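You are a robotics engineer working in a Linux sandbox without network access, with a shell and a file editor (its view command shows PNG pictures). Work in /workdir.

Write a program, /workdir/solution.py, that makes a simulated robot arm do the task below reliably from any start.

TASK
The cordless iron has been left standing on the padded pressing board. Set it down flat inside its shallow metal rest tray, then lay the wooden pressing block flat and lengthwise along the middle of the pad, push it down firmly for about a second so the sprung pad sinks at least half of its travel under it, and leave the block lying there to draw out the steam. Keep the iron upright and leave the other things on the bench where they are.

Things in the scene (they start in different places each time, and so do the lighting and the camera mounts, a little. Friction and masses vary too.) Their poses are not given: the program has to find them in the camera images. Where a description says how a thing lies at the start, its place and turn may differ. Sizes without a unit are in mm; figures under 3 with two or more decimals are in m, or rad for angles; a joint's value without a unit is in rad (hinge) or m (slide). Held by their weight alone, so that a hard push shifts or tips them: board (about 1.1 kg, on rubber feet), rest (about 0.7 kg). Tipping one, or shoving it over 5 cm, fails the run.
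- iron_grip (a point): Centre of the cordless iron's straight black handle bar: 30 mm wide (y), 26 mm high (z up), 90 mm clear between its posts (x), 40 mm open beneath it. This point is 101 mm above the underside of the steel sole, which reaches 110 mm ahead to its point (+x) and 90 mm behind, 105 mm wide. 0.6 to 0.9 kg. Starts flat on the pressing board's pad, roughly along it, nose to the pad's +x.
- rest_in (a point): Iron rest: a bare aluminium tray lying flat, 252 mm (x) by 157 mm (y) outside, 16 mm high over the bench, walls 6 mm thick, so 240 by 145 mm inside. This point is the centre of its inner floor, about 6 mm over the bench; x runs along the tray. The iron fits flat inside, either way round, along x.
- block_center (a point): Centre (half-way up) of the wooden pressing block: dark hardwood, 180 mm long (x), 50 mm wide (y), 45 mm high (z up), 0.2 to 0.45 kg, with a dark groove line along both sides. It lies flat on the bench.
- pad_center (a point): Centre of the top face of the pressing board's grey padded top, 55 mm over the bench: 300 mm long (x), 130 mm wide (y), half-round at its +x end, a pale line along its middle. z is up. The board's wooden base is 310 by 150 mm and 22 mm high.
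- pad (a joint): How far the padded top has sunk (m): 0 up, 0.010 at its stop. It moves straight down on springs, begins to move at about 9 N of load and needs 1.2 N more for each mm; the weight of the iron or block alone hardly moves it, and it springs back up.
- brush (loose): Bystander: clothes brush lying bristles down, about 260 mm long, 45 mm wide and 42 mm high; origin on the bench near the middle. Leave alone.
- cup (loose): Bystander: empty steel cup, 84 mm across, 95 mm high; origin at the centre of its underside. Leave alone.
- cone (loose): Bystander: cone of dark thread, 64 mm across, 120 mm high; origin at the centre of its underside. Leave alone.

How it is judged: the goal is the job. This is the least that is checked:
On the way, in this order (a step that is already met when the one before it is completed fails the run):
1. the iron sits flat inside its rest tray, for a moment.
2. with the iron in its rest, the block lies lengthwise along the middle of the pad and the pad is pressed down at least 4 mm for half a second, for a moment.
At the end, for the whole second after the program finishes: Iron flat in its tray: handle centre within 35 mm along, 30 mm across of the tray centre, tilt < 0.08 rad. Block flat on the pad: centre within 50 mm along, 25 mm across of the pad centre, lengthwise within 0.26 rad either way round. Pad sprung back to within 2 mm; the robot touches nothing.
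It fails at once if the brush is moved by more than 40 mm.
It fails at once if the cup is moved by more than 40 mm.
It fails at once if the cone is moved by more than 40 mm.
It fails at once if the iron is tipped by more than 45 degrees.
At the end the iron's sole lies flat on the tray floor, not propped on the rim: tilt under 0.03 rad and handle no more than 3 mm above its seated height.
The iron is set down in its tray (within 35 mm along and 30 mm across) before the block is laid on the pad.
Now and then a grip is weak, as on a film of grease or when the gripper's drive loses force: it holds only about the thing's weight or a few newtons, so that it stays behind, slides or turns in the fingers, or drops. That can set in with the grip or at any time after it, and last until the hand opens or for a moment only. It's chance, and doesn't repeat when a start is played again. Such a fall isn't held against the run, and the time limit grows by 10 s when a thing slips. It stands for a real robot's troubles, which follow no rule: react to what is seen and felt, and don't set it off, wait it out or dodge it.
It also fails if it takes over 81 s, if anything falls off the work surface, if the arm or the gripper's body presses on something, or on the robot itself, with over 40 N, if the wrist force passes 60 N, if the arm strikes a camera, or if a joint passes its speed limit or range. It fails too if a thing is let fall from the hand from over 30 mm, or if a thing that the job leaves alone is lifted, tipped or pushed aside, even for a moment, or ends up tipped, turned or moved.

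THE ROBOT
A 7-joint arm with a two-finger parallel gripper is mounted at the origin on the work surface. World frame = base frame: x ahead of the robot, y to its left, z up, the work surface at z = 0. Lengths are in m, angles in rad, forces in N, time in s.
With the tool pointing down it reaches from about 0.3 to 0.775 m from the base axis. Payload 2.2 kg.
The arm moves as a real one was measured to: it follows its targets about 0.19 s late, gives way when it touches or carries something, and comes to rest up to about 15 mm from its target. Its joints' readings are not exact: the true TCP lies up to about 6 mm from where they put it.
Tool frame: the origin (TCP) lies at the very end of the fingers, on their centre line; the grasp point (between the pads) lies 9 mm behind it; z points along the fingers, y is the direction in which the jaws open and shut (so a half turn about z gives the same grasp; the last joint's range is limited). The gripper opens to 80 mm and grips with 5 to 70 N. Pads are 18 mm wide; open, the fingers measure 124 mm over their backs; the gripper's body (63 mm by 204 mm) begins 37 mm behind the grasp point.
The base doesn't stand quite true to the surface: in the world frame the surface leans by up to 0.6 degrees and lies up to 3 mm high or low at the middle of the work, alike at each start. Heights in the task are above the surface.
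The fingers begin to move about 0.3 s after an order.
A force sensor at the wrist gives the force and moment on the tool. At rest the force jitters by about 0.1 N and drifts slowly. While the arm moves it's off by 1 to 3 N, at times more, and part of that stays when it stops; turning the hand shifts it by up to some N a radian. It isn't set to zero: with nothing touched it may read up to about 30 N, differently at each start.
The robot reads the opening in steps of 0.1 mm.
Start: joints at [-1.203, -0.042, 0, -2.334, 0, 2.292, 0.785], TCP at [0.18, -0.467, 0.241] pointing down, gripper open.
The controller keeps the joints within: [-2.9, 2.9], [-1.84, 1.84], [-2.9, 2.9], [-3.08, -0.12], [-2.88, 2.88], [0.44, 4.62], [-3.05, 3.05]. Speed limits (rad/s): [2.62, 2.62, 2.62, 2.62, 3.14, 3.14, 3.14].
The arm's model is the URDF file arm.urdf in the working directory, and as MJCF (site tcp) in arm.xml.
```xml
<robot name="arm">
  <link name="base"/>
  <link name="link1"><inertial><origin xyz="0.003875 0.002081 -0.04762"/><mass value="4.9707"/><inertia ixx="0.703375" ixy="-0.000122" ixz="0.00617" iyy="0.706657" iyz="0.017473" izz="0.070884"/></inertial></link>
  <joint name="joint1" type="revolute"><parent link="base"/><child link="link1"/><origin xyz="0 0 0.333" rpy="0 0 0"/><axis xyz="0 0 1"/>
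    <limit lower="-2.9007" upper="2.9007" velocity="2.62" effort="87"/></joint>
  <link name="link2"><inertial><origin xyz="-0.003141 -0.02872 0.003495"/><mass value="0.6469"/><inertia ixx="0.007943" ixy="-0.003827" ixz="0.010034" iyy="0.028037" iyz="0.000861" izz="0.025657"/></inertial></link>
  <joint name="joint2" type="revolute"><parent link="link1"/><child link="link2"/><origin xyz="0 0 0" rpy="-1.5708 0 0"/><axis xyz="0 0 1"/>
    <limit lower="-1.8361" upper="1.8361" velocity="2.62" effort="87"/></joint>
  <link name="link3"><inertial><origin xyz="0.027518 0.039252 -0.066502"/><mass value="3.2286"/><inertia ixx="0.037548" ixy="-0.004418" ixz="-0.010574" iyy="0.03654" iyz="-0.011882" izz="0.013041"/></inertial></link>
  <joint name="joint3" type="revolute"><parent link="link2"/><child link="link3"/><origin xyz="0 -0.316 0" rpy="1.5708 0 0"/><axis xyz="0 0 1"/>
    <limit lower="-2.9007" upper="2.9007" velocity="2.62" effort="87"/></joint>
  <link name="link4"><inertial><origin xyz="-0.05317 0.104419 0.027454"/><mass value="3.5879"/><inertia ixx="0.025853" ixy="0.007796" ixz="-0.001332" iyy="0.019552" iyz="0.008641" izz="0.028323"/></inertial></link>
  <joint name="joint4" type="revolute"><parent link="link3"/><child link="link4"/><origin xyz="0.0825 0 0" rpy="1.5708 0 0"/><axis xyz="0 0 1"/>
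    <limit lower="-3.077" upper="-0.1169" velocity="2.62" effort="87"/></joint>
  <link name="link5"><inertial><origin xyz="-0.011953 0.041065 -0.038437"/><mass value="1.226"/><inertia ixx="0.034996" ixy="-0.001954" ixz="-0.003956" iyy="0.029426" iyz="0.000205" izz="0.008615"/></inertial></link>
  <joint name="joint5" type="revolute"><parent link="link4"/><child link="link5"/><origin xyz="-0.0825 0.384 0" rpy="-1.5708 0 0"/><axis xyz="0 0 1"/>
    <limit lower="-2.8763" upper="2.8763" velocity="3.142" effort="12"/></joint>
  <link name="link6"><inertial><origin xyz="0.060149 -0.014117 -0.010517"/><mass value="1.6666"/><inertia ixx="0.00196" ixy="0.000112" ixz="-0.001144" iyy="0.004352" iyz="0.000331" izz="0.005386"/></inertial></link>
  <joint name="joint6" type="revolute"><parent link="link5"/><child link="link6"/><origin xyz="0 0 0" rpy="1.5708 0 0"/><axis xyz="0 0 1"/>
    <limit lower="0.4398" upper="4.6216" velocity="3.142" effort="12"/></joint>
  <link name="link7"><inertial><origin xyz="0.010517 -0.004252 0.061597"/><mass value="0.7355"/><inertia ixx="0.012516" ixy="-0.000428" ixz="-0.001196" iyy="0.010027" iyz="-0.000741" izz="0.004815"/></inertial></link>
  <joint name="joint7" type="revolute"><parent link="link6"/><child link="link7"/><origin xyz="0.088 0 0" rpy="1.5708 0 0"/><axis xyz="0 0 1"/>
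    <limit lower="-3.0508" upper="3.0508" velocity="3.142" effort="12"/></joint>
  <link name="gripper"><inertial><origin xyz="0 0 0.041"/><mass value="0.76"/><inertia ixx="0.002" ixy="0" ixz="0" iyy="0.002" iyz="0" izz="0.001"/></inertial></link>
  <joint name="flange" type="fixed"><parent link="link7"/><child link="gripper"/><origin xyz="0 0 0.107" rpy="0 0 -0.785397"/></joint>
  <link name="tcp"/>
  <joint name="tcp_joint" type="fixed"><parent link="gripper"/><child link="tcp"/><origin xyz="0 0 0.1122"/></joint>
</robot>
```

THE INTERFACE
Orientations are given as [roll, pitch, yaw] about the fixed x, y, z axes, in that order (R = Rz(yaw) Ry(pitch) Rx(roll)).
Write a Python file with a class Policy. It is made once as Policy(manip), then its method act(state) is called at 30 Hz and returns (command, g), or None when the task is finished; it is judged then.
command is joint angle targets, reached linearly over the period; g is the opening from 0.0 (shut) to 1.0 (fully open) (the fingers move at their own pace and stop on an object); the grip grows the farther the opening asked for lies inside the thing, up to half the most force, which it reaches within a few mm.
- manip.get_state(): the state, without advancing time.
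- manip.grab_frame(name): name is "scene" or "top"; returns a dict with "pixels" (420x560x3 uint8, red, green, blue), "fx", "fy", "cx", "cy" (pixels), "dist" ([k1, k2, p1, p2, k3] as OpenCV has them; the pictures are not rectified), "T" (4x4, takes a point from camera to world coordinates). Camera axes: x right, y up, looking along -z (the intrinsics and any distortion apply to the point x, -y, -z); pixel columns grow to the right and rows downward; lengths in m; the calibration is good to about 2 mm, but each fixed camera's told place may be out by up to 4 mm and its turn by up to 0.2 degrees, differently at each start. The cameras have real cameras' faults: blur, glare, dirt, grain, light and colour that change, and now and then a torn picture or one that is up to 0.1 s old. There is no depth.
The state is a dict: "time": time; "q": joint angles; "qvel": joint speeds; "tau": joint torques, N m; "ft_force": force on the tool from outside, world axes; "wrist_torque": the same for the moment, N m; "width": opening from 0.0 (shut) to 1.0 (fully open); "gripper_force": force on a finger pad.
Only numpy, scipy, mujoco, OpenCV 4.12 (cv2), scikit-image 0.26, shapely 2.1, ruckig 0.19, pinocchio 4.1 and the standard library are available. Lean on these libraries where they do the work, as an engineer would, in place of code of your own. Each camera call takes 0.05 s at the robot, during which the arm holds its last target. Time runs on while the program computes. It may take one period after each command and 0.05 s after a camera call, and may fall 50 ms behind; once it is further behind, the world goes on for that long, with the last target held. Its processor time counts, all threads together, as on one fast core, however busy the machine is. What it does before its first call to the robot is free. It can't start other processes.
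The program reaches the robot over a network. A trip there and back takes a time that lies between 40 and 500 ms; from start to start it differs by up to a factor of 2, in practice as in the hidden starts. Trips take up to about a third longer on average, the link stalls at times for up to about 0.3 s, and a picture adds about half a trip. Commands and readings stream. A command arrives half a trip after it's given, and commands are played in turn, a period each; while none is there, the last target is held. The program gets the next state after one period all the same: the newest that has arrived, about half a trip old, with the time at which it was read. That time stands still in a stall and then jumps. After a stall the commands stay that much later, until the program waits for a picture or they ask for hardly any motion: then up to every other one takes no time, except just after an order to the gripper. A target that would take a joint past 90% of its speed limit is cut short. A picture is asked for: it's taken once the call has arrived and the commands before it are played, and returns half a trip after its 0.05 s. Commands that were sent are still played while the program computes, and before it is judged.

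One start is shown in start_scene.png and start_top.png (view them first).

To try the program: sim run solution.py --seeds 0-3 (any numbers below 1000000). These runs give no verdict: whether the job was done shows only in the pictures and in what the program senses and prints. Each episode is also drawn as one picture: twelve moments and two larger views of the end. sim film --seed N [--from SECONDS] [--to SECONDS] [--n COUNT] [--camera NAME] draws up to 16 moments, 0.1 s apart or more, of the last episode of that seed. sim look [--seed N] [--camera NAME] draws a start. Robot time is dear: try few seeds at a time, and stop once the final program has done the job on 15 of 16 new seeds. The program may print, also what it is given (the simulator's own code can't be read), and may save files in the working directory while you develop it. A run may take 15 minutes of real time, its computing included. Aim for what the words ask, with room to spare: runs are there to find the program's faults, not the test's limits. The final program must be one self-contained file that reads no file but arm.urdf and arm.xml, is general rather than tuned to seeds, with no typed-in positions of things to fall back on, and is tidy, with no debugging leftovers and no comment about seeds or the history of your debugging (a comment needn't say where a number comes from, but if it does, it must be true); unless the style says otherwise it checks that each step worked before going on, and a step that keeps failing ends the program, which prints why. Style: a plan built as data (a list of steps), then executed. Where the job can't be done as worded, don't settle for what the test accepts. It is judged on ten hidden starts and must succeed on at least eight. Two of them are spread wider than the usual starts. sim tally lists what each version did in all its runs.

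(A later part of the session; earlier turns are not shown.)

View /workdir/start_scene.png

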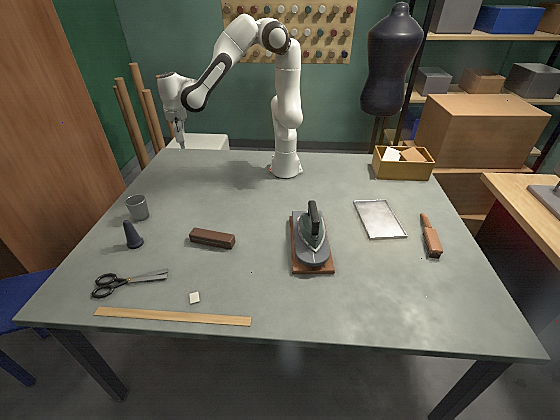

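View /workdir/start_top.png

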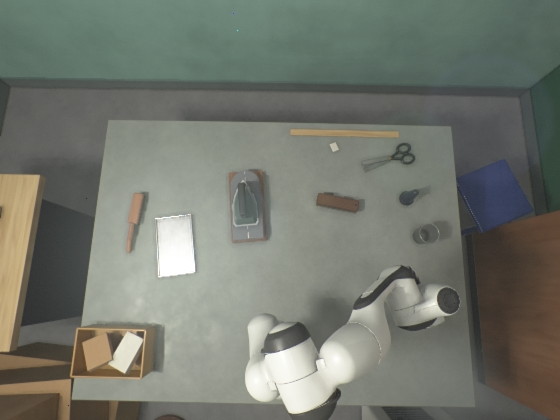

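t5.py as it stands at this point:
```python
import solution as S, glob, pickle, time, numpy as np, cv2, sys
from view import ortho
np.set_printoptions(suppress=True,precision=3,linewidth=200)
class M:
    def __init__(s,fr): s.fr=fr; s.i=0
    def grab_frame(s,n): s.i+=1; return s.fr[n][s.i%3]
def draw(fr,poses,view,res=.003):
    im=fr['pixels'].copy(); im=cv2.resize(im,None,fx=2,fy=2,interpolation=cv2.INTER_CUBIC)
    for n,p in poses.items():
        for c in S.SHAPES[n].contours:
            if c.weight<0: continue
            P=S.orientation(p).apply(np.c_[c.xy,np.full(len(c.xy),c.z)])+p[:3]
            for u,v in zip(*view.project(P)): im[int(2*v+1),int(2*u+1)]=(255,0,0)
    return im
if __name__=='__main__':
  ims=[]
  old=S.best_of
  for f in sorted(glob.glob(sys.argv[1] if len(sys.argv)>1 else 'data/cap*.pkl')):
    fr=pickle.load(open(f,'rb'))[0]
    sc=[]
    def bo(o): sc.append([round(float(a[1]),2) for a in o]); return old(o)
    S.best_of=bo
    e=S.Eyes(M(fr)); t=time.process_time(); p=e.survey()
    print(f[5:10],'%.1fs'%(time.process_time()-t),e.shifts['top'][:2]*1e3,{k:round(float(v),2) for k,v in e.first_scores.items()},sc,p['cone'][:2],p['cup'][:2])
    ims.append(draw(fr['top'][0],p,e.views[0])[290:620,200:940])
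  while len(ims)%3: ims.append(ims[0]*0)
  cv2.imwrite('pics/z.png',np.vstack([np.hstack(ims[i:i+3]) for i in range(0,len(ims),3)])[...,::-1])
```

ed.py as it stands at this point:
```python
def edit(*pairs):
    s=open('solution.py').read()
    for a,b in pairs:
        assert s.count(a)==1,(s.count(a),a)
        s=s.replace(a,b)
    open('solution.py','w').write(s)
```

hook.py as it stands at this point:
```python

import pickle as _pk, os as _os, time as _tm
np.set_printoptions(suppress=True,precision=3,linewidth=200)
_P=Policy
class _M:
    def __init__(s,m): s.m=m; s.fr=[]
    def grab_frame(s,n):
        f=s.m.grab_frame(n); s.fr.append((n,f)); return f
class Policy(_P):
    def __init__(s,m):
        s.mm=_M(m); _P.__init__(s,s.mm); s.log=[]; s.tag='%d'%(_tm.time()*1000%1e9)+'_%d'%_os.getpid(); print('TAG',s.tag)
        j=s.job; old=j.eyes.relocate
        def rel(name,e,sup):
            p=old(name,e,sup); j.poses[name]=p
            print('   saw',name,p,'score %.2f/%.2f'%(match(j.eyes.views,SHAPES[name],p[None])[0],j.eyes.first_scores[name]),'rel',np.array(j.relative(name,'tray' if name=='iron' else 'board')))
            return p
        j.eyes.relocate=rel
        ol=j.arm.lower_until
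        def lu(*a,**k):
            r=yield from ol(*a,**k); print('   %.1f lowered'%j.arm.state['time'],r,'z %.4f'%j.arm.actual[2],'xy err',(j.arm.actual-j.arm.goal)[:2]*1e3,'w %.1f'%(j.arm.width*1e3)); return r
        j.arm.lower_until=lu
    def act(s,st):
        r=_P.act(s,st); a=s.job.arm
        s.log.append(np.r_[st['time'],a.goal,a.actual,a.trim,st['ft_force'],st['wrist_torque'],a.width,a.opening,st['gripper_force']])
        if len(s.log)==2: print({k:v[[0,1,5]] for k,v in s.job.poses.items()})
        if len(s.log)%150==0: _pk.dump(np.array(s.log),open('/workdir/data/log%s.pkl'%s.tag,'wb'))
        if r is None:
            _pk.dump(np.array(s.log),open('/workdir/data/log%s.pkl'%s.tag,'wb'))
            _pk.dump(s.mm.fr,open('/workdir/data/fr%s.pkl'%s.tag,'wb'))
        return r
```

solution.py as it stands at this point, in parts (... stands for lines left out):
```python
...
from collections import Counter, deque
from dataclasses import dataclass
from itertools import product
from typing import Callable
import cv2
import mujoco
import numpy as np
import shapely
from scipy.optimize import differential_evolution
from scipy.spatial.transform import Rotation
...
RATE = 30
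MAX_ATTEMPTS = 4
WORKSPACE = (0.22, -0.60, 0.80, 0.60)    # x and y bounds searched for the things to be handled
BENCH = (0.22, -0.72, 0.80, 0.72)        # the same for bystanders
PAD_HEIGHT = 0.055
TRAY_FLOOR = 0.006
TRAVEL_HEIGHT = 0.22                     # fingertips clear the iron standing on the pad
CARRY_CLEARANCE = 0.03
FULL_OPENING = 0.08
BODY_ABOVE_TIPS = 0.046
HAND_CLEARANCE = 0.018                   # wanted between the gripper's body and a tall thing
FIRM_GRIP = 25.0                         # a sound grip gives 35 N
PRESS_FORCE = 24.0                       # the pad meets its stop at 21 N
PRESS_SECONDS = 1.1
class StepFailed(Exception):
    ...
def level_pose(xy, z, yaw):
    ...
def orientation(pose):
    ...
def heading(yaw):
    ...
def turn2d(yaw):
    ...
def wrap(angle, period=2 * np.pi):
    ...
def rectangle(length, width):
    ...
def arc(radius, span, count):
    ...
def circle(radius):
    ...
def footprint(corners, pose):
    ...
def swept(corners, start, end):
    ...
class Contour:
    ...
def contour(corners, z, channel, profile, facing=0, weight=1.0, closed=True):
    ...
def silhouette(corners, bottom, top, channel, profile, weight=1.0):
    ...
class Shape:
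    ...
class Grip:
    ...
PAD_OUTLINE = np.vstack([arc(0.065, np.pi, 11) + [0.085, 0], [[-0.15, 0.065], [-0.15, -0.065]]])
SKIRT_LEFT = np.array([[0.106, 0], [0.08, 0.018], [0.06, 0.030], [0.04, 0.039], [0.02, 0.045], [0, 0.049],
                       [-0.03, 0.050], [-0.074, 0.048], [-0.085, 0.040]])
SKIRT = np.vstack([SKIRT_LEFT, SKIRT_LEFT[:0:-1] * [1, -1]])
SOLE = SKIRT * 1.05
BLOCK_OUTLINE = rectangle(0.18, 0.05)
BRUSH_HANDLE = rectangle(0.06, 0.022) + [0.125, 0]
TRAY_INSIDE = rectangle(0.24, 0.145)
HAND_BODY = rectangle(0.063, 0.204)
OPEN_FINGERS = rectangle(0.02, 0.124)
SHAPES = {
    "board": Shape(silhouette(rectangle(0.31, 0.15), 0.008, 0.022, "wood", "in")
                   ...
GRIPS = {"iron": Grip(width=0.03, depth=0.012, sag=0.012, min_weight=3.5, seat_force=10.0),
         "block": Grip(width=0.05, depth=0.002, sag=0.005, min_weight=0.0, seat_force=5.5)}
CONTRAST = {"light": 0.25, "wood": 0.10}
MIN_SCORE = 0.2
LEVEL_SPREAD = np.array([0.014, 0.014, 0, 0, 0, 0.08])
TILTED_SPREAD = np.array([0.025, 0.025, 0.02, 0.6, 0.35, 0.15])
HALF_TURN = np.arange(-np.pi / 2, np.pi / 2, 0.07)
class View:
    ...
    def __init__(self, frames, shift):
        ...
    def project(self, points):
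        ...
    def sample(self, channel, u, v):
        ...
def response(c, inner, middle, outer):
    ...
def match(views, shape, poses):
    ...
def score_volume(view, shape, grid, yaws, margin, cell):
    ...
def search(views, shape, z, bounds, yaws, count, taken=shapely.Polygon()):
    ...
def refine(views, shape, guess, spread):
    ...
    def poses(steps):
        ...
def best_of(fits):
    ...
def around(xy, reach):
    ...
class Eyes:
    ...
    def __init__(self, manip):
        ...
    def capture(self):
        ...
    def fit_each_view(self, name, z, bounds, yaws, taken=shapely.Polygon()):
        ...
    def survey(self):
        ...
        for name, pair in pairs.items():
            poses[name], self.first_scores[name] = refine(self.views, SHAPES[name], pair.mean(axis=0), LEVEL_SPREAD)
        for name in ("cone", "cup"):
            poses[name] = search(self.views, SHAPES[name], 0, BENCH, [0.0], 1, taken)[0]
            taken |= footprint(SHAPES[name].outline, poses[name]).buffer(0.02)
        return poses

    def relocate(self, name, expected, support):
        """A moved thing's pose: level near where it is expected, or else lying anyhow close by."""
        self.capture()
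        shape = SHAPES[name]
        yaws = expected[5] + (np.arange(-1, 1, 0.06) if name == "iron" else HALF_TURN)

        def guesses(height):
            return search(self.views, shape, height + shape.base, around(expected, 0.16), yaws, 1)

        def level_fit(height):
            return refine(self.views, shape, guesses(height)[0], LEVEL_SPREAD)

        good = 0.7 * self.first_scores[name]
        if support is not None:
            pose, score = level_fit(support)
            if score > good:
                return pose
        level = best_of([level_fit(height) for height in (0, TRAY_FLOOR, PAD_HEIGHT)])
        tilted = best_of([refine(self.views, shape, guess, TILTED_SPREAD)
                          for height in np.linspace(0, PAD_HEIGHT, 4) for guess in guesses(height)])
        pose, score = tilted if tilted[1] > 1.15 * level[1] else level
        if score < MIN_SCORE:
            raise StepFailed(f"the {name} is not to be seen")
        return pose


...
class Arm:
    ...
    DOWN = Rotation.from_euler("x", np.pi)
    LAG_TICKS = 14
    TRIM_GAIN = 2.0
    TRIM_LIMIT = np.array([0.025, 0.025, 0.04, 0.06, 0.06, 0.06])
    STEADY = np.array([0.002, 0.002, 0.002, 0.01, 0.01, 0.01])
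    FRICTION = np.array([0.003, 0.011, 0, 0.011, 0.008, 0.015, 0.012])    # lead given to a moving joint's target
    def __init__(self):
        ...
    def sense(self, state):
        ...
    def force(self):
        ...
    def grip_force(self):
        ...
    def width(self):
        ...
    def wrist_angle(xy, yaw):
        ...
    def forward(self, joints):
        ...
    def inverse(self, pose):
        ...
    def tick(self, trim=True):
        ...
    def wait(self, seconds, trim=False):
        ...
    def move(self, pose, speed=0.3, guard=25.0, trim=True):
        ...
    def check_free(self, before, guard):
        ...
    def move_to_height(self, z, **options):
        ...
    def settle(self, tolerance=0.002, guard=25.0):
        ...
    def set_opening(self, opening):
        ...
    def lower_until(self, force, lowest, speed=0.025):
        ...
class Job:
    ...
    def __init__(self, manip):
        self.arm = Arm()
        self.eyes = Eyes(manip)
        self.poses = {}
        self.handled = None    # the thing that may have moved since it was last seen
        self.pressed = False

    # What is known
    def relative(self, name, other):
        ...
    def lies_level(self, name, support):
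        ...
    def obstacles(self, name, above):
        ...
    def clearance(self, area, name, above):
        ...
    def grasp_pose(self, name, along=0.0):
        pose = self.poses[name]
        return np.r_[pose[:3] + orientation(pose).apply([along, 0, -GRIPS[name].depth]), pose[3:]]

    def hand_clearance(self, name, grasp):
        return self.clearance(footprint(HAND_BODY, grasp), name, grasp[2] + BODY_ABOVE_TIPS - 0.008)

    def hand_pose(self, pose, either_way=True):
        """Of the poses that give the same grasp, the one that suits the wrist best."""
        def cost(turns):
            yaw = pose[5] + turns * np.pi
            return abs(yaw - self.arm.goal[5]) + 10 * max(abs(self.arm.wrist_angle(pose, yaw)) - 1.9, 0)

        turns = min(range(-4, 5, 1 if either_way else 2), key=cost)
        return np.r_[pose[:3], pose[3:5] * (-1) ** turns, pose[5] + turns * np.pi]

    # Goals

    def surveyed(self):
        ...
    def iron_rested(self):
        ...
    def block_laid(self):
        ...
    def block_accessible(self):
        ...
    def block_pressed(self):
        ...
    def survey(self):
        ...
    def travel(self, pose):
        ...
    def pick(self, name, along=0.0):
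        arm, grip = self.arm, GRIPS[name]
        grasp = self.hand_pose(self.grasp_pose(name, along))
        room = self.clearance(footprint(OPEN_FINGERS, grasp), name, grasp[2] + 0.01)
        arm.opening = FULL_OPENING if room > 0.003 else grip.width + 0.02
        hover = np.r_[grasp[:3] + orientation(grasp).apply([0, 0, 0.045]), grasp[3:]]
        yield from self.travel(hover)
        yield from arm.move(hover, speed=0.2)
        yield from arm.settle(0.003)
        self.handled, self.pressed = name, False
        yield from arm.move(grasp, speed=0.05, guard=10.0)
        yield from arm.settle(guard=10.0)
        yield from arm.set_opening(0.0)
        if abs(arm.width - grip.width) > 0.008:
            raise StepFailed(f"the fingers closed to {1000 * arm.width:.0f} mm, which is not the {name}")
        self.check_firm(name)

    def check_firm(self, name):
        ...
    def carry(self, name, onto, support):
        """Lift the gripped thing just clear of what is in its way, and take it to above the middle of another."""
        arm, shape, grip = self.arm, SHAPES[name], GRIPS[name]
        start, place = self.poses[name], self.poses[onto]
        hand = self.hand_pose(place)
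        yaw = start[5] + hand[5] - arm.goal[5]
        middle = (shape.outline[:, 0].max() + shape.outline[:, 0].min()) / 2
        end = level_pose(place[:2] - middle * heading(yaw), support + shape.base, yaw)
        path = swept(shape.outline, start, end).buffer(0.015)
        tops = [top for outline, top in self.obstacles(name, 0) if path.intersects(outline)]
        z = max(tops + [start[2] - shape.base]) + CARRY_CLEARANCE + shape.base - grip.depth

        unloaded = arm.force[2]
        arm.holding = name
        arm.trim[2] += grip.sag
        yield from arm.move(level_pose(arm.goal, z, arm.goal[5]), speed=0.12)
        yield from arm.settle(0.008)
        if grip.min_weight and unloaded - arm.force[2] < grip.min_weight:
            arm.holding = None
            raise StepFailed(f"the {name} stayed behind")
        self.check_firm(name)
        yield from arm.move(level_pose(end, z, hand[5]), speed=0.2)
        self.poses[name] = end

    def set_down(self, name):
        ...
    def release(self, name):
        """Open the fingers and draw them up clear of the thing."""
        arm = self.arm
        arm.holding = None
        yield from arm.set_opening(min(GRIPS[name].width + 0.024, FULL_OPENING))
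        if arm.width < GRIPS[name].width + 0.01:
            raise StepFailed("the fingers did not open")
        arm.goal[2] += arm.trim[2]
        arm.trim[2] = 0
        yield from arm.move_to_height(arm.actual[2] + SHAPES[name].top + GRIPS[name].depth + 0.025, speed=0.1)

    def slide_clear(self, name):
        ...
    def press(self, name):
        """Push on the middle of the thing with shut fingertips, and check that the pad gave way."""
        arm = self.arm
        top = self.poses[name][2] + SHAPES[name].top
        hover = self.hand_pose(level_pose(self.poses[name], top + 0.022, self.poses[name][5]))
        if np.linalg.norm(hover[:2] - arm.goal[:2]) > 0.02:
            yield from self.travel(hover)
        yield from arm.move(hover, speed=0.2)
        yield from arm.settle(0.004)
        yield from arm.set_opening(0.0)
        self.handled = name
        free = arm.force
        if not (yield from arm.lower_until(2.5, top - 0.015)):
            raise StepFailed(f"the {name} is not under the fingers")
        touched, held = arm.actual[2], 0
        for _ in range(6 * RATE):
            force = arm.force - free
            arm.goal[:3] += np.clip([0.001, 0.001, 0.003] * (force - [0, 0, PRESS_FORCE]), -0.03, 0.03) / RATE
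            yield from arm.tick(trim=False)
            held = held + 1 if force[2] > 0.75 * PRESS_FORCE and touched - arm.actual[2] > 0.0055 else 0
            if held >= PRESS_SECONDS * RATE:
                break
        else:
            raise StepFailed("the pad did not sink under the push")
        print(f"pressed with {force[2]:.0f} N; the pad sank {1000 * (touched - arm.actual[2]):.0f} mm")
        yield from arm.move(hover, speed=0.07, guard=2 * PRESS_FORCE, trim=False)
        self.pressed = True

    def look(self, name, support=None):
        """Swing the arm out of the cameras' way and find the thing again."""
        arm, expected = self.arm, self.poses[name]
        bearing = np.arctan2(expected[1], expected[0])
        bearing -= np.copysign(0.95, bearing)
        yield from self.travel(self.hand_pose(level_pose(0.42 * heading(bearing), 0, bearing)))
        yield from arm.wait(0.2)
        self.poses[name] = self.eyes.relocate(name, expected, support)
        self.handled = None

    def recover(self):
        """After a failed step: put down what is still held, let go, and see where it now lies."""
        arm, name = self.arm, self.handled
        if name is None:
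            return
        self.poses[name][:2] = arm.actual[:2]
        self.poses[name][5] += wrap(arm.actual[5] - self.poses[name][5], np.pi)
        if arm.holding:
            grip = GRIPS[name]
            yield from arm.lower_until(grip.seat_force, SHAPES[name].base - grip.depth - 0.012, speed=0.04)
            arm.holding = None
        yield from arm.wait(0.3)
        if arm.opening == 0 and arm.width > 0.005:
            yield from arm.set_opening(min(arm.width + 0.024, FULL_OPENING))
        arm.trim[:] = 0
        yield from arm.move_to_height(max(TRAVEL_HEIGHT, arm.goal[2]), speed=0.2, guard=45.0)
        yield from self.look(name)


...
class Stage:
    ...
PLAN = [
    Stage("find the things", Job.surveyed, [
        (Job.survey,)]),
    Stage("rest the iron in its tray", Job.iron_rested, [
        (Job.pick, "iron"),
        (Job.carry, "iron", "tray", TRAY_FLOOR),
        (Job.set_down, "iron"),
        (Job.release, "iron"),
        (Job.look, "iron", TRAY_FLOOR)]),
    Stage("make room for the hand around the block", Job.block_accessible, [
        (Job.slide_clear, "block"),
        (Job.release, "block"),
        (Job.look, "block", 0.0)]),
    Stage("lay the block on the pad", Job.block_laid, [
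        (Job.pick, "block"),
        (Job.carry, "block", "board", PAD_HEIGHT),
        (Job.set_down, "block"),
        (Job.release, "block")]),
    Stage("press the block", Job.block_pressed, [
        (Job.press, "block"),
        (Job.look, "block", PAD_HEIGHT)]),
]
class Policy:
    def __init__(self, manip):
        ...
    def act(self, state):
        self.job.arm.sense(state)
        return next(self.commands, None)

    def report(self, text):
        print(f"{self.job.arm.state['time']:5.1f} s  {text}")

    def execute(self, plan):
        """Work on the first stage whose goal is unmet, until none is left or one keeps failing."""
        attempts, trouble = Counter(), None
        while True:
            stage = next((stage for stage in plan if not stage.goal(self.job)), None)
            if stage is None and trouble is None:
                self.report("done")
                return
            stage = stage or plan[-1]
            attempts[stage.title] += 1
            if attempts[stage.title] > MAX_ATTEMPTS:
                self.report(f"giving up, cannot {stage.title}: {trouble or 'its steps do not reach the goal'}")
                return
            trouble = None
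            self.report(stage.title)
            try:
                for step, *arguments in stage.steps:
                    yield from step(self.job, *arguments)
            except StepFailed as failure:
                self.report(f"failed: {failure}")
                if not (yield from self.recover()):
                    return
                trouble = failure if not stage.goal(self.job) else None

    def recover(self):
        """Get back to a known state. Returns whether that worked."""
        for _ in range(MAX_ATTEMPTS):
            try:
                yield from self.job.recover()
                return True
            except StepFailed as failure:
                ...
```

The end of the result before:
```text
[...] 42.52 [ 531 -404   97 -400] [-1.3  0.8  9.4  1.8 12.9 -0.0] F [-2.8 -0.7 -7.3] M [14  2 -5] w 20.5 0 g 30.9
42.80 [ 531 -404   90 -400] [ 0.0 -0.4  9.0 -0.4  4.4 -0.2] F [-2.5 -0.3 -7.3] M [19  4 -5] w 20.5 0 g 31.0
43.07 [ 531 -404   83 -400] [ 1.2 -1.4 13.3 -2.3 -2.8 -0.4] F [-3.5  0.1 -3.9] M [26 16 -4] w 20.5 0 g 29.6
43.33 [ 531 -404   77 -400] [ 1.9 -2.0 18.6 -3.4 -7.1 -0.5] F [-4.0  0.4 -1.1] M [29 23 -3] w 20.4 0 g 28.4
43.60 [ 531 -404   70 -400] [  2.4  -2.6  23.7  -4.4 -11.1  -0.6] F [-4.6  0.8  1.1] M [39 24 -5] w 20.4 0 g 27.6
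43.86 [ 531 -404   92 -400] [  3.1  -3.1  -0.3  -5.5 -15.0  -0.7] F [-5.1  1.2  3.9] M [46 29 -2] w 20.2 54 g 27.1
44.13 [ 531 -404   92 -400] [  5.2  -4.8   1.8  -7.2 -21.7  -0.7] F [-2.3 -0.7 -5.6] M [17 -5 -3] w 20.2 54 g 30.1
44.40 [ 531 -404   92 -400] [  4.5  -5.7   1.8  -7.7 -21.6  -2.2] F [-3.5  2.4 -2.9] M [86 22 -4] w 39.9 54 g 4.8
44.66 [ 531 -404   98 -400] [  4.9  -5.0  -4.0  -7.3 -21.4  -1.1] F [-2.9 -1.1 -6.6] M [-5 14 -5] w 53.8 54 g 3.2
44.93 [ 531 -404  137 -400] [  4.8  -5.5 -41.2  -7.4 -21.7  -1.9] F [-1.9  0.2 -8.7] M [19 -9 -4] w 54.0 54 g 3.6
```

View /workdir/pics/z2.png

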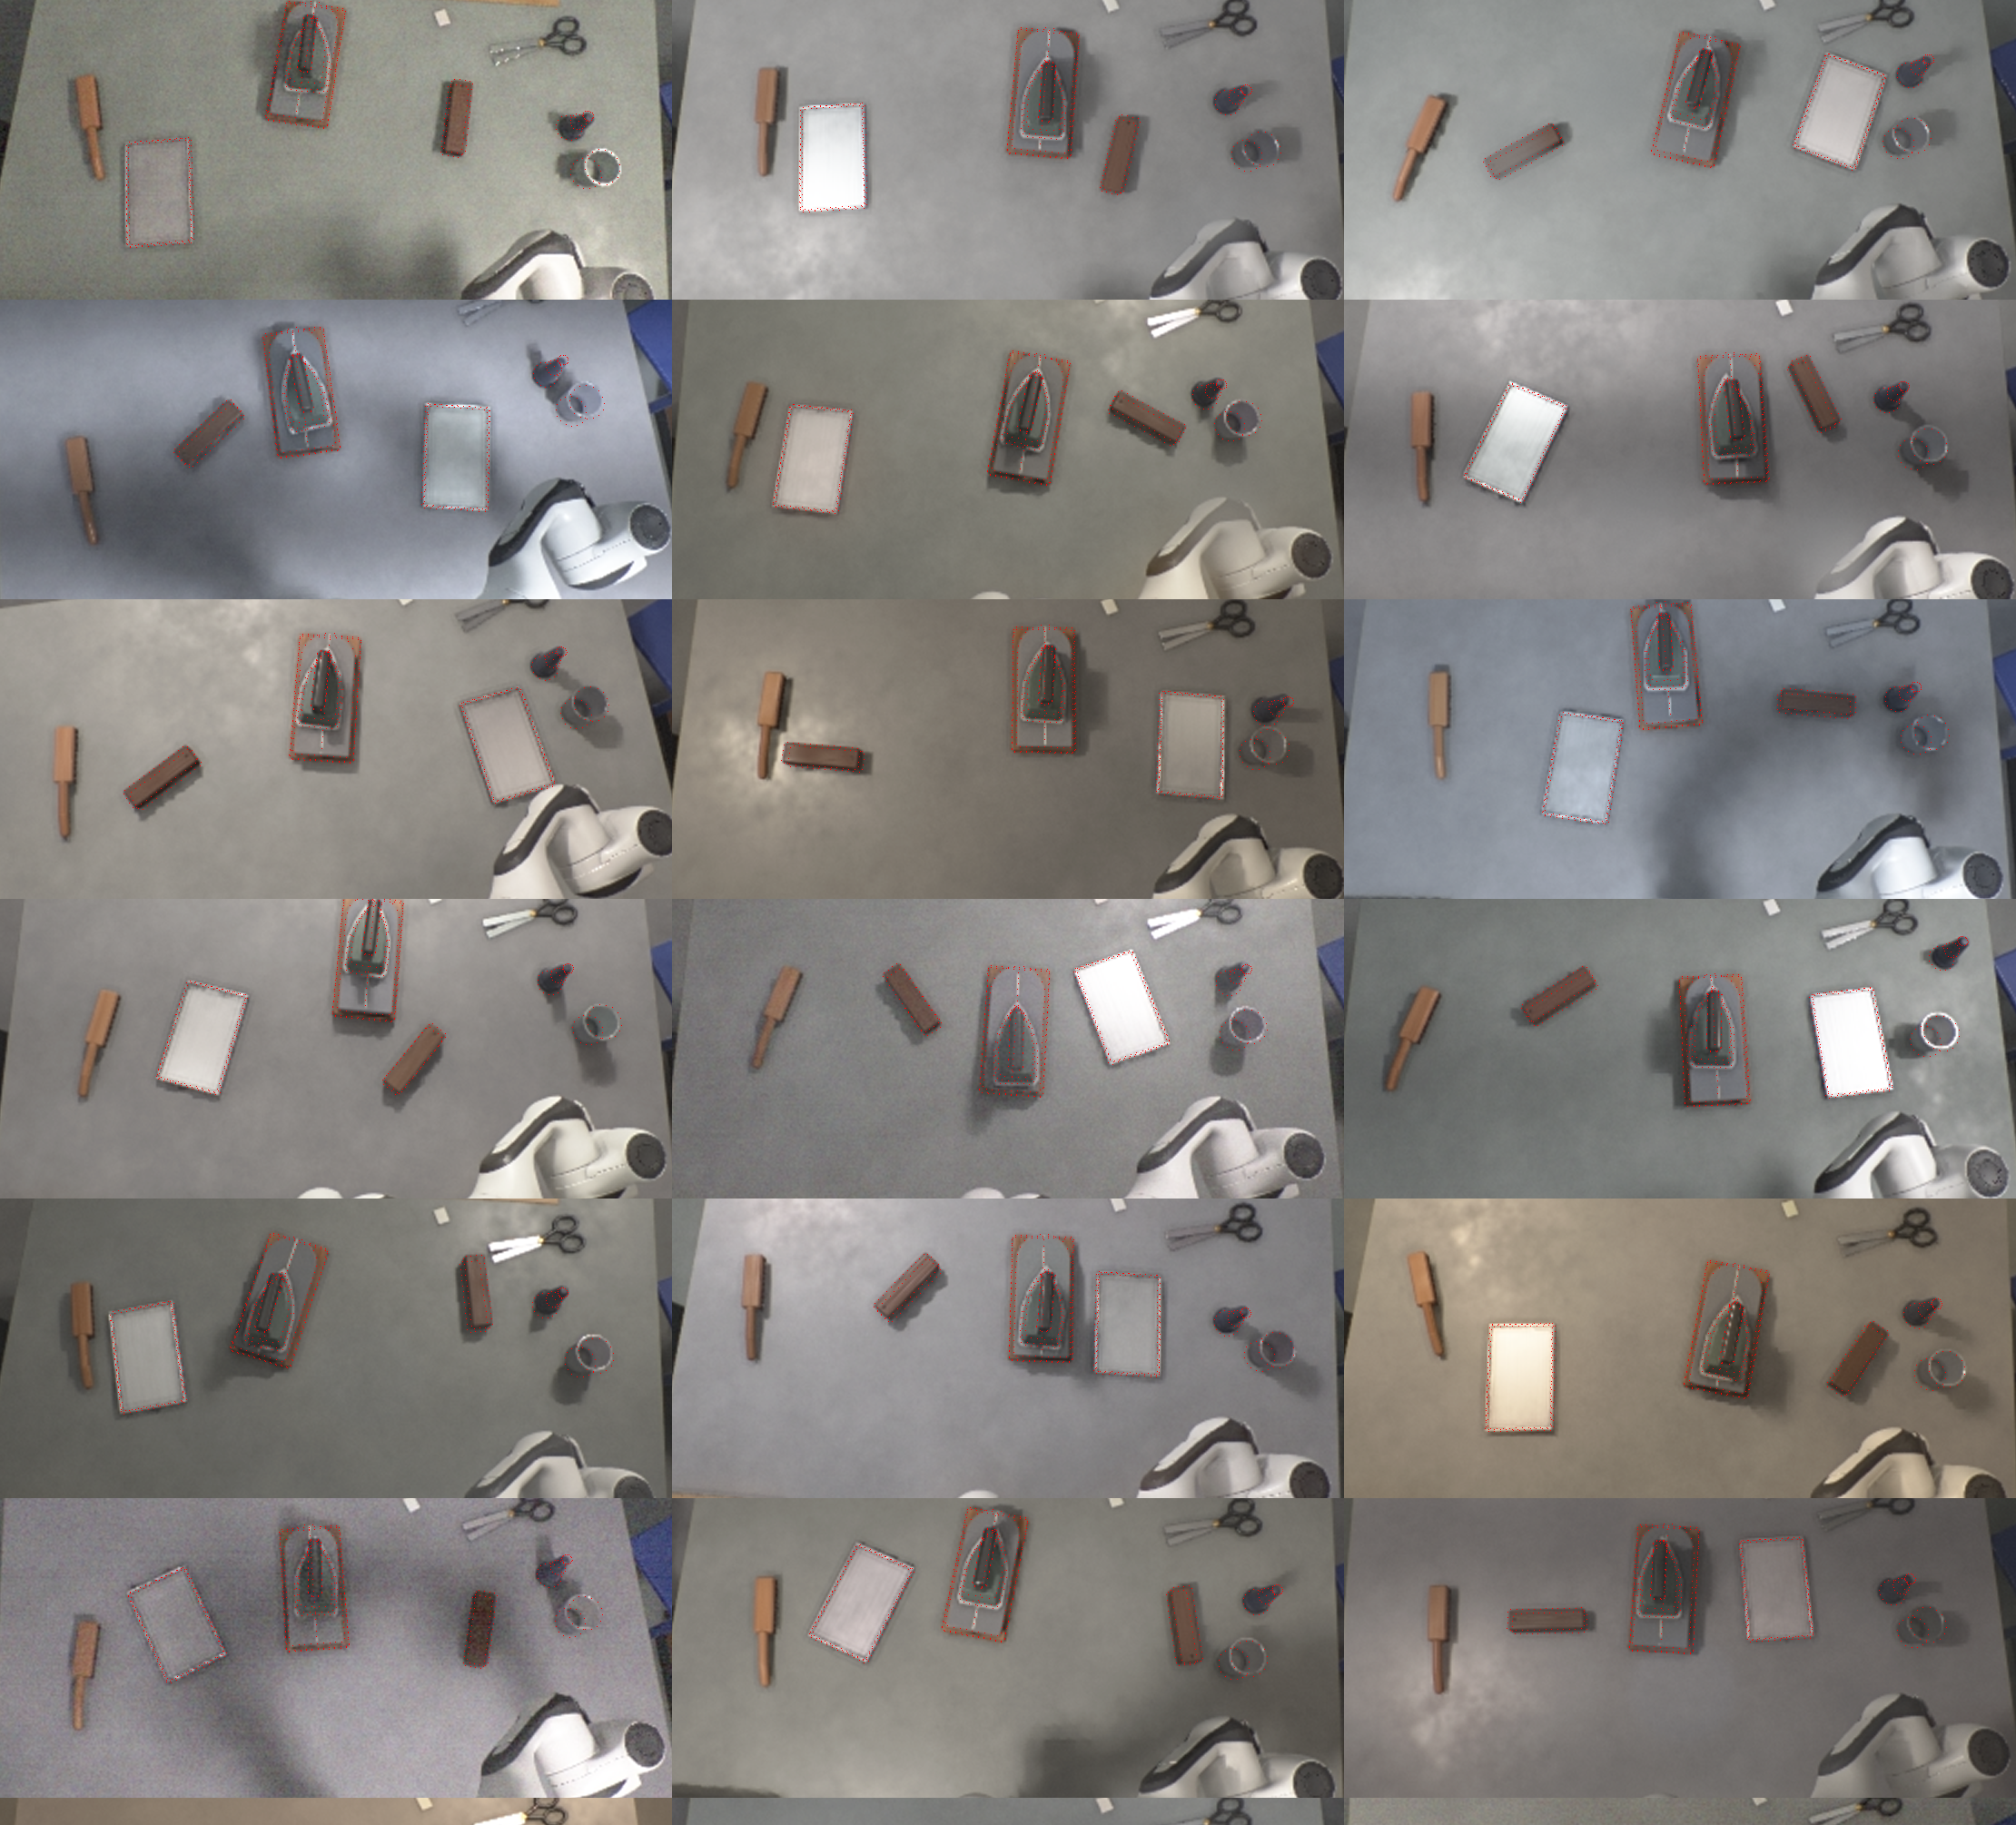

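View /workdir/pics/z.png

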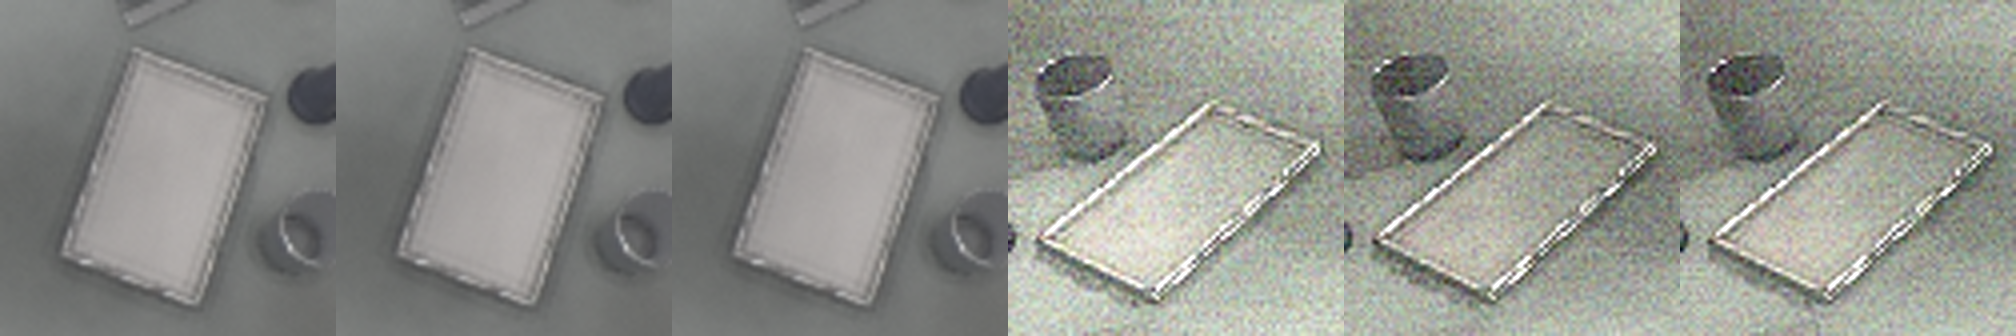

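```bash
cd /workdir; cat > t11.py <<'E'
import solution as S, glob, pickle, numpy as np
from t5 import M
from multiprocessing import Pool
np.set_printoptions(suppress=True,precision=3,linewidth=200)
def job(f):
    j=S.Job(M(pickle.load(open(f,'rb'))[0])); j.poses=j.eyes.survey(); p=j.poses
    g=j.grasp_pose('block')
    return f[5:10],'r iron %.3f board %.3f tray %.3f block %.3f'%tuple(np.hypot(*p[n][:2]) for n in ('iron','board','tray','block')),'hand %.3f fingers %.3f'%(j.hand_clearance('block',g),j.clearance(S.footprint(S.OPEN_FINGERS,g),'block',.03)),np.array(j.relative('iron','board')),p['board'][5].round(2),p['tray'][[0,1,5]]
for r in Pool(4).map(job,sorted(glob.glob('data/cap*.pkl'))): print(*r)
a=S.Arm()
for z in (.08,.15,.19,.22,.25):
  for r in (.74,.76,.775,.79):
    a.joints=np.array([0,.5,0,-1.5,0,2,.785])
    for _ in range(100): a.joints=a.inverse(np.array([r,0,z,0,0,0]))
    p,R=a.forward(a.joints); print(z,r,(p-[r,0,z])*1e3,(R*a.DOWN.inv()).as_rotvec()[1].round(3),a.joints[3].round(2))
E
OMP_NUM_THREADS=1 python3 t11.py
```

```text
cap0_ r iron 0.583 board 0.607 tray 0.666 block 0.578 hand 0.090 fingers 0.135 [-0.024 -0.001 -0.031] 0.23 [0.528 0.405 0.035]
cap10 r iron 0.595 board 0.618 tray 0.570 block 0.490 hand 0.152 fingers 0.155 [-0.023 -0.004 -0.047] -0.17 [0.495 0.283 0.034]
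cap11 r iron 0.516 board 0.527 tray 0.643 block 0.549 hand 0.008 fingers 0.035 [-0.011 -0.006  0.066] -0.19 [ 0.552  0.33  -0.126]
cap12 r iron 0.488 board 0.525 tray 0.686 block 0.576 hand 0.078 fingers 0.110 [-0.038  0.007 -0.042] -0.24 [0.524 0.444 0.012]
cap13 r iron 0.453 board 0.494 tray 0.647 block 0.522 hand 0.112 fingers 0.153 [-0.045  0.009 -0.101] -0.11 [0.434 0.48  0.248]
cap14 r iron 0.553 board 0.553 tray 0.492 block 0.638 hand 0.191 fingers 0.204 [-0.001 -0.     0.052] 0.17 [ 0.412  0.268 -0.336]
cap15 r iron 0.496 board 0.502 tray 0.661 block 0.512 hand 0.116 fingers 0.161 [-0.006 -0.004 -0.02 ] -0.22 [0.469 0.465 0.284]
cap16 r iron 0.548 board 0.524 tray 0.596 block 0.593 hand 0.050 fingers 0.095 [0.025 0.001 0.03 ] -0.21 [0.466 0.371 0.193]
cap17 r iron 0.579 board 0.604 tray 0.661 block 0.659 hand 0.164 fingers 0.192 [-0.027  0.002  0.006] -0.23 [ 0.55   0.367 -0.044]
cap18 r iron 0.686 board 0.689 tray 0.530 block 0.638 hand 0.145 fingers 0.185 [-0.    -0.009  0.045] -0.08 [0.343 0.404 0.154]
cap19 r iron 0.564 board 0.600 tray 0.594 block 0.516 hand 0.036 fingers 0.051 [-0.036 -0.001  0.016] -0.06 [0.424 0.415 0.092]
cap1_ r iron 0.587 board 0.581 tray 0.679 block 0.568 hand 0.298 fingers 0.261 [ 0.006 -0.001 -0.027] -0.25 [ 0.542 -0.408 -0.398]
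cap20 r iron 0.579 board 0.600 tray 0.500 block 0.585 hand 0.109 fingers 0.108 [-0.021 -0.005  0.069] 0.01 [ 0.394 -0.309 -0.191]
cap21 r iron 0.520 board 0.519 tray 0.621 block 0.613 hand 0.047 fingers 0.084 [ 0.001  0.005 -0.045] -0.2 [ 0.425  0.453 -0.12 ]
cap22 r iron 0.533 board 0.552 tray 0.599 block 0.681 hand 0.047 fingers 0.060 [-0.017  0.01   0.051] 0.08 [ 0.459  0.384 -0.349]
cap23 r iron 0.599 board 0.599 tray 0.602 block 0.601 hand 0.290 fingers 0.265 [-0.002  0.008 -0.047] -0.21 [ 0.425 -0.425  0.135]
cap24 r iron 0.605 board 0.613 tray 0.646 block 0.613 hand 0.422 fingers 0.429 [-0.007  0.003 -0.064] 0.01 [ 0.48  -0.432 -0.07 ]
cap25 r iron 0.668 board 0.657 tray 0.458 block 0.657 hand 0.144 fingers 0.165 [ 0.011  0.    -0.016] 0.1 [ 0.401  0.221 -0.119]
cap26 r iron 0.696 board 0.672 tray 0.566 block 0.454 hand 0.096 fingers 0.046 [ 0.024  0.004 -0.04 ] -0.09 [ 0.467  0.319 -0.249]
cap27 r iron 0.430 board 0.479 tray 0.615 block 0.591 hand 0.150 fingers 0.124 [-0.049 -0.004  0.038] -0.06 [ 0.54  -0.294  0.335]
cap28 r iron 0.508 board 0.500 tray 0.642 block 0.653 hand 0.227 fingers 0.246 [ 0.01   0.006 -0.078] 0.04 [ 0.485 -0.422  0.111]
cap29 r iron 0.559 board 0.602 tray 0.615 block 0.714 hand 0.040 fingers 0.083 [-0.048 -0.002  0.066] -0.23 [0.422 0.447 0.258]
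cap2_ r iron 0.531 board 0.574 tray 0.597 block 0.619 hand 0.176 fingers 0.196 [-0.044 -0.    -0.066] 0.05 [ 0.524 -0.285  0.022]
cap30 r iron 0.488 board 0.528 tray 0.516 block 0.625 hand 0.033 fingers 0.078 [-0.041 -0.005 -0.008] -0.11 [0.365 0.365 0.102]
cap31 r iron 0.628 board 0.627 tray 0.666 block 0.615 hand 0.081 fingers 0.126 [ 0.001 -0.007 -0.064] -0.01 [0.563 0.356 0.394]
cap32 r iron 0.608 board 0.615 tray 0.627 block 0.664 hand 0.027 fingers 0.061 [-0.006 -0.003 -0.012] -0.12 [ 0.523  0.347 -0.366]
cap33 r iron 0.582 board 0.578 tray 0.623 block 0.583 hand 0.182 fingers 0.182 [0.003 0.01  0.015] -0.08 [ 0.571 -0.25   0.035]
cap34 r iron 0.469 board 0.479 tray 0.567 block 0.541 hand 0.231 fingers 0.254 [-0.01   0.004  0.061] 0.08 [ 0.438 -0.361  0.141]
cap35 r iron 0.422 board 0.464 tray 0.552 block 0.585 hand 0.106 fingers 0.081 [-0.043 -0.007  0.067] 0.23 [ 0.485 -0.263 -0.274]
cap3_ r iron 0.586 board 0.588 tray 0.562 block 0.680 hand 0.258 fingers 0.274 [-0.002  0.003 -0.08 ] -0.22 [ 0.512 -0.232 -0.271]
cap4_ r iron 0.691 board 0.696 tray 0.647 block 0.610 hand 0.105 fingers 0.138 [-0.005 -0.003 -0.044] -0.21 [ 0.588  0.27  -0.022]
cap5_ r iron 0.508 board 0.555 tray 0.474 block 0.599 hand 0.050 fingers 0.072 [-0.048 -0.002 -0.066] -0.11 [ 0.401 -0.253 -0.213]
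cap6_ r iron 0.612 board 0.584 tray 0.634 block 0.719 hand 0.173 fingers 0.194 [ 0.028  0.002 -0.028] -0.06 [ 0.538 -0.334  0.277]
cap7_ r iron 0.475 board 0.499 tray 0.701 block 0.688 hand 0.041 fingers 0.073 [-0.025  0.006  0.059] -0.14 [ 0.611  0.343 -0.177]
cap8_ r iron 0.574 board 0.558 tray 0.608 block 0.606 hand 0.222 fingers 0.214 [ 0.017 -0.001 -0.014] 0.14 [ 0.45  -0.409 -0.195]
cap9_ r iron 0.538 board 0.538 tray 0.555 block 0.611 hand 0.284 fingers 0.268 [0.003 0.007 0.069] 0.14 [ 0.403 -0.382 -0.343]
0.08 0.74 [ 0.  0. -0.] 0.0 -1.34
0.08 0.76 [ 0.  0. -0.] -0.0 -1.19
0.08 0.775 [ 0.  0. -0.] 0.0 -1.06
0.08 0.79 [ 0. -0.  0.] -0.0 -0.9
0.15 0.74 [-0. -0.  0.] 0.0 -1.34
0.15 0.76 [ 0. -0. -0.] 0.0 -1.19
0.15 0.775 [0. 0. 0.] -0.0 -1.06
0.15 0.79 [-0. -0.  0.] -0.0 -0.9
0.19 0.74 [-0.  0.  0.] 0.0 -1.31
0.19 0.76 [ 0.  0. -0.] 0.0 -1.17
0.19 0.775 [ 0.  0. -0.] -0.0 -1.03
0.19 0.79 [0. 0. 0.] -0.0 -0.85
0.22 0.74 [ 0. -0.  0.] -0.0 -1.28
0.22 0.76 [-0.  0. -0.] 0.0 -1.13
0.22 0.775 [0. 0. 0.] -0.0 -0.99
0.22 0.79 [ 0.  0. -0.] 0.0 -0.79
0.25 0.74 [-0. -0.  0.] -0.0 -1.25
0.25 0.76 [-0. -0. -0.] 0.0 -1.08
0.25 0.775 [ 0. -0.  0.] -0.0 -0.93
0.25 0.79 [-0.  0.  0.] 0.0 -0.69
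```

```bash
cd /workdir; python3 - <<'E'
from ed import edit
s=open('solution.py').read()
a=s.index('    def execute('); b=s.index('    def recover(self):\n        """Get back')
edit((s[a:b],'''    def execute(self, plan):
        """Work on the first stage whose goal is unmet, until none is left or one keeps failing."""
        attempts = Counter()
        while stage := next((stage for stage in plan if not stage.goal(self.job)), None):
            attempts[stage.title] += 1
            if attempts[stage.title] > MAX_ATTEMPTS:
                self.report(f"giving up: {MAX_ATTEMPTS} attempts did not {stage.title}")
                return
            self.report(stage.title)
            try:
                for step, *arguments in stage.steps:
                    yield from step(self.job, *arguments)
            except StepFailed as failure:
                self.report(f"failed: {failure}")
                if not (yield from self.recover()):
                    return
        self.report("done")

'''),
('''        room = self.clearance(footprint(OPEN_FINGERS, grasp), name, grasp[2] + 0.01)
        arm.opening = FULL_OPENING if room > 0.003 else grip.width + 0.02
''','''        arm.opening = self.opening_at(name, grasp)
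'''),
('''    def hand_pose(self''','''    def opening_at(self, name, grasp):
        """Wide open, unless the backs of the fingers would meet a neighbour."""
        room = self.clearance(footprint(OPEN_FINGERS, grasp), name, grasp[2] + 0.01)
        return FULL_OPENING if room > 0.003 else GRIPS[name].width + 0.02

    def hand_pose(self'''),
('''pose, either_way=True):
        """Of the poses''','''pose):
        """Of the poses'''),('range(-4, 5, 1 if either_way else 2)','range(-4, 5)'),
('arm.set_opening(min(GRIPS[name].width + 0.024, FULL_OPENING))\n','arm.set_opening(self.opening_at(name, arm.actual))\n'),
('''        arm.holding = None
        yield from arm.set_opening(self''','''        arm.holding, self.in_hand = None, False
        yield from arm.set_opening(self'''),
('''        self.pressed = False

    # What''','''        self.in_hand = False   # whether it was last known to be between the fingers
        self.pressed = False

    # What'''),
('''        yield from arm.set_opening(0.0)
        if abs(arm.width - grip''','''        self.in_hand = True
        yield from arm.set_opening(0.0)
        if abs(arm.width - grip'''),
('''        self.poses[name][:2] = arm.actual[:2]
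        self.poses[name][5] += wrap(arm.actual[5] - self.poses[name][5], np.pi)
''','''        if self.in_hand:
            self.poses[name][:2] = arm.actual[:2]
            self.poses[name][5] += wrap(arm.actual[5] - self.poses[name][5], np.pi)
'''),
('''        if arm.opening == 0 and arm.width > 0.005:
            yield from arm.set_opening(min(arm.width + 0.024, FULL_OPENING))
''','''        if self.in_hand and arm.width > 0.005:
            yield from arm.set_opening(self.opening_at(name, arm.actual))
        self.in_hand = False
'''),
('''    def relocate(self, name, expected, support):''','''    def relocate(self, name, expected, support, board):'''),
('''            return search(self.views, shape, height + shape.base, around(expected, 0.16), yaws, 1)''',
'''            taken = footprint(SHAPES["board"].outline, board).buffer(0.015) if height < 0.01 else shapely.Polygon()
            return search(self.views, shape, height + shape.base, around(expected, 0.16), yaws, 1, taken)'''),
('relocate(name, expected, support)\n','relocate(name, expected, support, self.poses["board"])\n'),
)
h=open('hook.py').read()
h=h.replace('def rel(name,e,sup)','def rel(name,e,sup,b)').replace('old(name,e,sup)','old(name,e,sup,b)')
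h=h.replace("        if len(s.log)==2","""        if a.opening==0 and s.job.in_hand and not a.holding and not getattr(s,'c',0) and st['gripper_force']>.1: s.c=1; print('   %.1f first touch w %.1f err'%(st['time'],a.width*1e3),(a.actual-a.goal)[:3]*1e3)
        if a.opening>0: s.c=0
        if len(s.log)==2""").replace("{k:v[[0,1,5]] for k,v in s.job.poses.items()}","*[k+str(v[[0,1,5]]) for k,v in s.job.poses.items()]")
open('hook.py','w').write(h)
E
cat solution.py hook.py > dev.py; sim run dev.py --seeds 0,4,9,11
```

```text
seed 0: ran (49.91 s, 1.42 s of it while the program computed)
  peaks (forces smoothed over 0.04 s; joint_speed as a share of its limit): {'wrist_N': 27.7, 'joint_speed': 0.46}
  printed:
    TAG 218866637_19457
      0.0 s  find the things
      0.0 s  rest the iron in its tray
    board[ 0.577 -0.065 -0.247] iron[ 0.584 -0.068 -0.275] tray[ 0.542 -0.409 -0.394] block[ 0.454  0.342 -1.072] cone[ 0.625 -0.59   0.   ] cup[ 0.46  -0.545  0.   ]
       8.9 first touch w 37.1 err [ 3.541 -0.689  4.54 ]
       18.2 lowered True z 0.0986 xy err [ 3.349 -1.557] w 29.6
       saw iron [ 0.536 -0.397  0.107  0.     0.    -0.375] score 0.32/0.45 rel [-0.009  0.009  0.02 ]
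     22.1 s  lay the block on the pad
       29.7 first touch w 49.6 err [2.325 2.6   0.863]
       36.8 lowered True z 0.0779 xy err [-1.768  0.026] w 49.5
     38.1 s  press the block
       41.9 lowered True z 0.0996 xy err [ 4.235 -0.864] w 0.5
    pressed with 22 N; the pad sank 11 mm
       saw block [ 0.566 -0.061  0.077  0.     0.    -3.408] score 0.54/0.50 rel [-0.011  0.002 -0.019]
     47.8 s  done
seed 4: ran (48.37 s, 1.08 s of it while the program computed)
  peaks (forces smoothed over 0.04 s; joint_speed as a share of its limit): {'wrist_N': 29.2, 'joint_speed': 0.63}
  printed:
    TAG 218866645_19458
      0.0 s  find the things
      0.0 s  rest the iron in its tray
    board[ 0.697 -0.002 -0.208] iron[ 0.691 -0.004 -0.252] tray[ 0.588  0.269 -0.024] block[ 0.475 -0.382  0.953] cone[ 0.59 -0.59  0.  ] cup[ 0.455 -0.595  0.   ]
       9.1 first touch w 31.4 err [ 2.838 -1.725  3.802]
       17.7 lowered True z 0.0974 xy err [2.334 1.22 ] w 29.6
       saw iron [ 0.577  0.272  0.107  0.     0.    -0.033] score 0.35/0.45 rel [-0.011  0.002 -0.008]
     21.8 s  lay the block on the pad
       28.3 first touch w 58.7 err [-0.533  0.905 -0.804]
       34.6 lowered True z 0.0778 xy err [2.429 1.055] w 49.5
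     36.0 s  press the block
       39.9 lowered True z 0.1012 xy err [2.038 1.166] w 0.5
    pressed with 20 N; the pad sank 11 mm
       saw block [ 0.689  0.005  0.077  0.     0.    -0.211] score 0.42/0.54 rel [-0.009  0.005 -0.003]
     46.2 s  done
seed 9: ran (46.82 s, 1.19 s of it while the program computed)
  peaks (forces smoothed over 0.04 s; joint_speed as a share of its limit): {'wrist_N': 28.14, 'joint_speed': 0.5}
  printed:
    TAG 218866618_19460
      0.0 s  find the things
      0.0 s  rest the iron in its tray
    board[ 0.523 -0.122  0.141] iron[ 0.526 -0.113  0.212] tray[ 0.403 -0.381 -0.342] block[ 0.557  0.252 -1.618] cone[ 0.6  -0.56  0.  ] cup[ 0.425 -0.57   0.   ]
       9.6 first touch w 40.5 err [ 0.866 -0.463  2.03 ]
       17.3 lowered True z 0.0952 xy err [ 1.13  -1.388] w 29.6
       saw iron [ 0.396 -0.367  0.107  0.     0.    -0.317] score 0.35/0.49 rel [-0.012  0.011  0.025]
     21.1 s  lay the block on the pad
       27.7 first touch w 50.4 err [0.689 0.132 0.27 ]
       33.6 lowered True z 0.0755 xy err [2.236 0.404] w 49.6
     34.9 s  press the block
       39.0 lowered True z 0.0987 xy err [ 1.977 -0.807] w 0.5
    pressed with 25 N; the pad sank 10 mm
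       saw block [ 0.524 -0.117  0.077  0.     0.    -2.977] score 0.60/0.60 rel [0.002 0.005 0.024]
     44.7 s  done
seed 11: ran (47.53 s, 1.93 s of it while the program computed)
  peaks (forces smoothed over 0.04 s; joint_speed as a share of its limit): {'wrist_N': 29.7, 'joint_speed': 0.51}
  printed:
    TAG 218866591_19464
      0.0 s  find the things
      0.0 s  rest the iron in its tray
    board[ 0.518 -0.085 -0.236] iron[ 0.483 -0.07  -0.279] tray[0.524 0.444 0.013] block[ 0.392 -0.422 -0.841] cone[ 0.565 -0.605  0.   ] cup[ 0.4   -0.615  0.   ]
       9.1 first touch w 29.7 err [-4.584  0.17  -2.008]
     16.2 s  failed: the hand does not reach its place
       17.8 lowered True z 0.0942 xy err [5.258 4.604] w 29.6
       saw iron [0.519 0.448 0.107 0.    0.    0.008] score 0.36/0.42 rel [-0.005  0.004 -0.006]
     21.9 s  lay the block on the pad
       29.3 first touch w 53.7 err [ 0.229 -0.243 -0.037]
       34.6 lowered True z 0.0771 xy err [ 0.43  -0.596] w 49.5
     35.7 s  press the block
       39.6 lowered True z 0.0988 xy err [ 3.665 -0.88 ] w 0.5
    pressed with 22 N; the pad sank 10 mm
       saw block [ 0.52  -0.084  0.077  0.     0.    -0.247] score 0.39/0.45 rel [ 0.002  0.001 -0.011]
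     45.4 s  done
seed 0 drawn, picture: /workdir/pics/film_43_0.png
seed 4 drawn, picture: /workdir/pics/film_43_4.png
seed 9 drawn, picture: /workdir/pics/film_43_9.png
seed 11 drawn, picture: /workdir/pics/film_43_11.png
4 run
```

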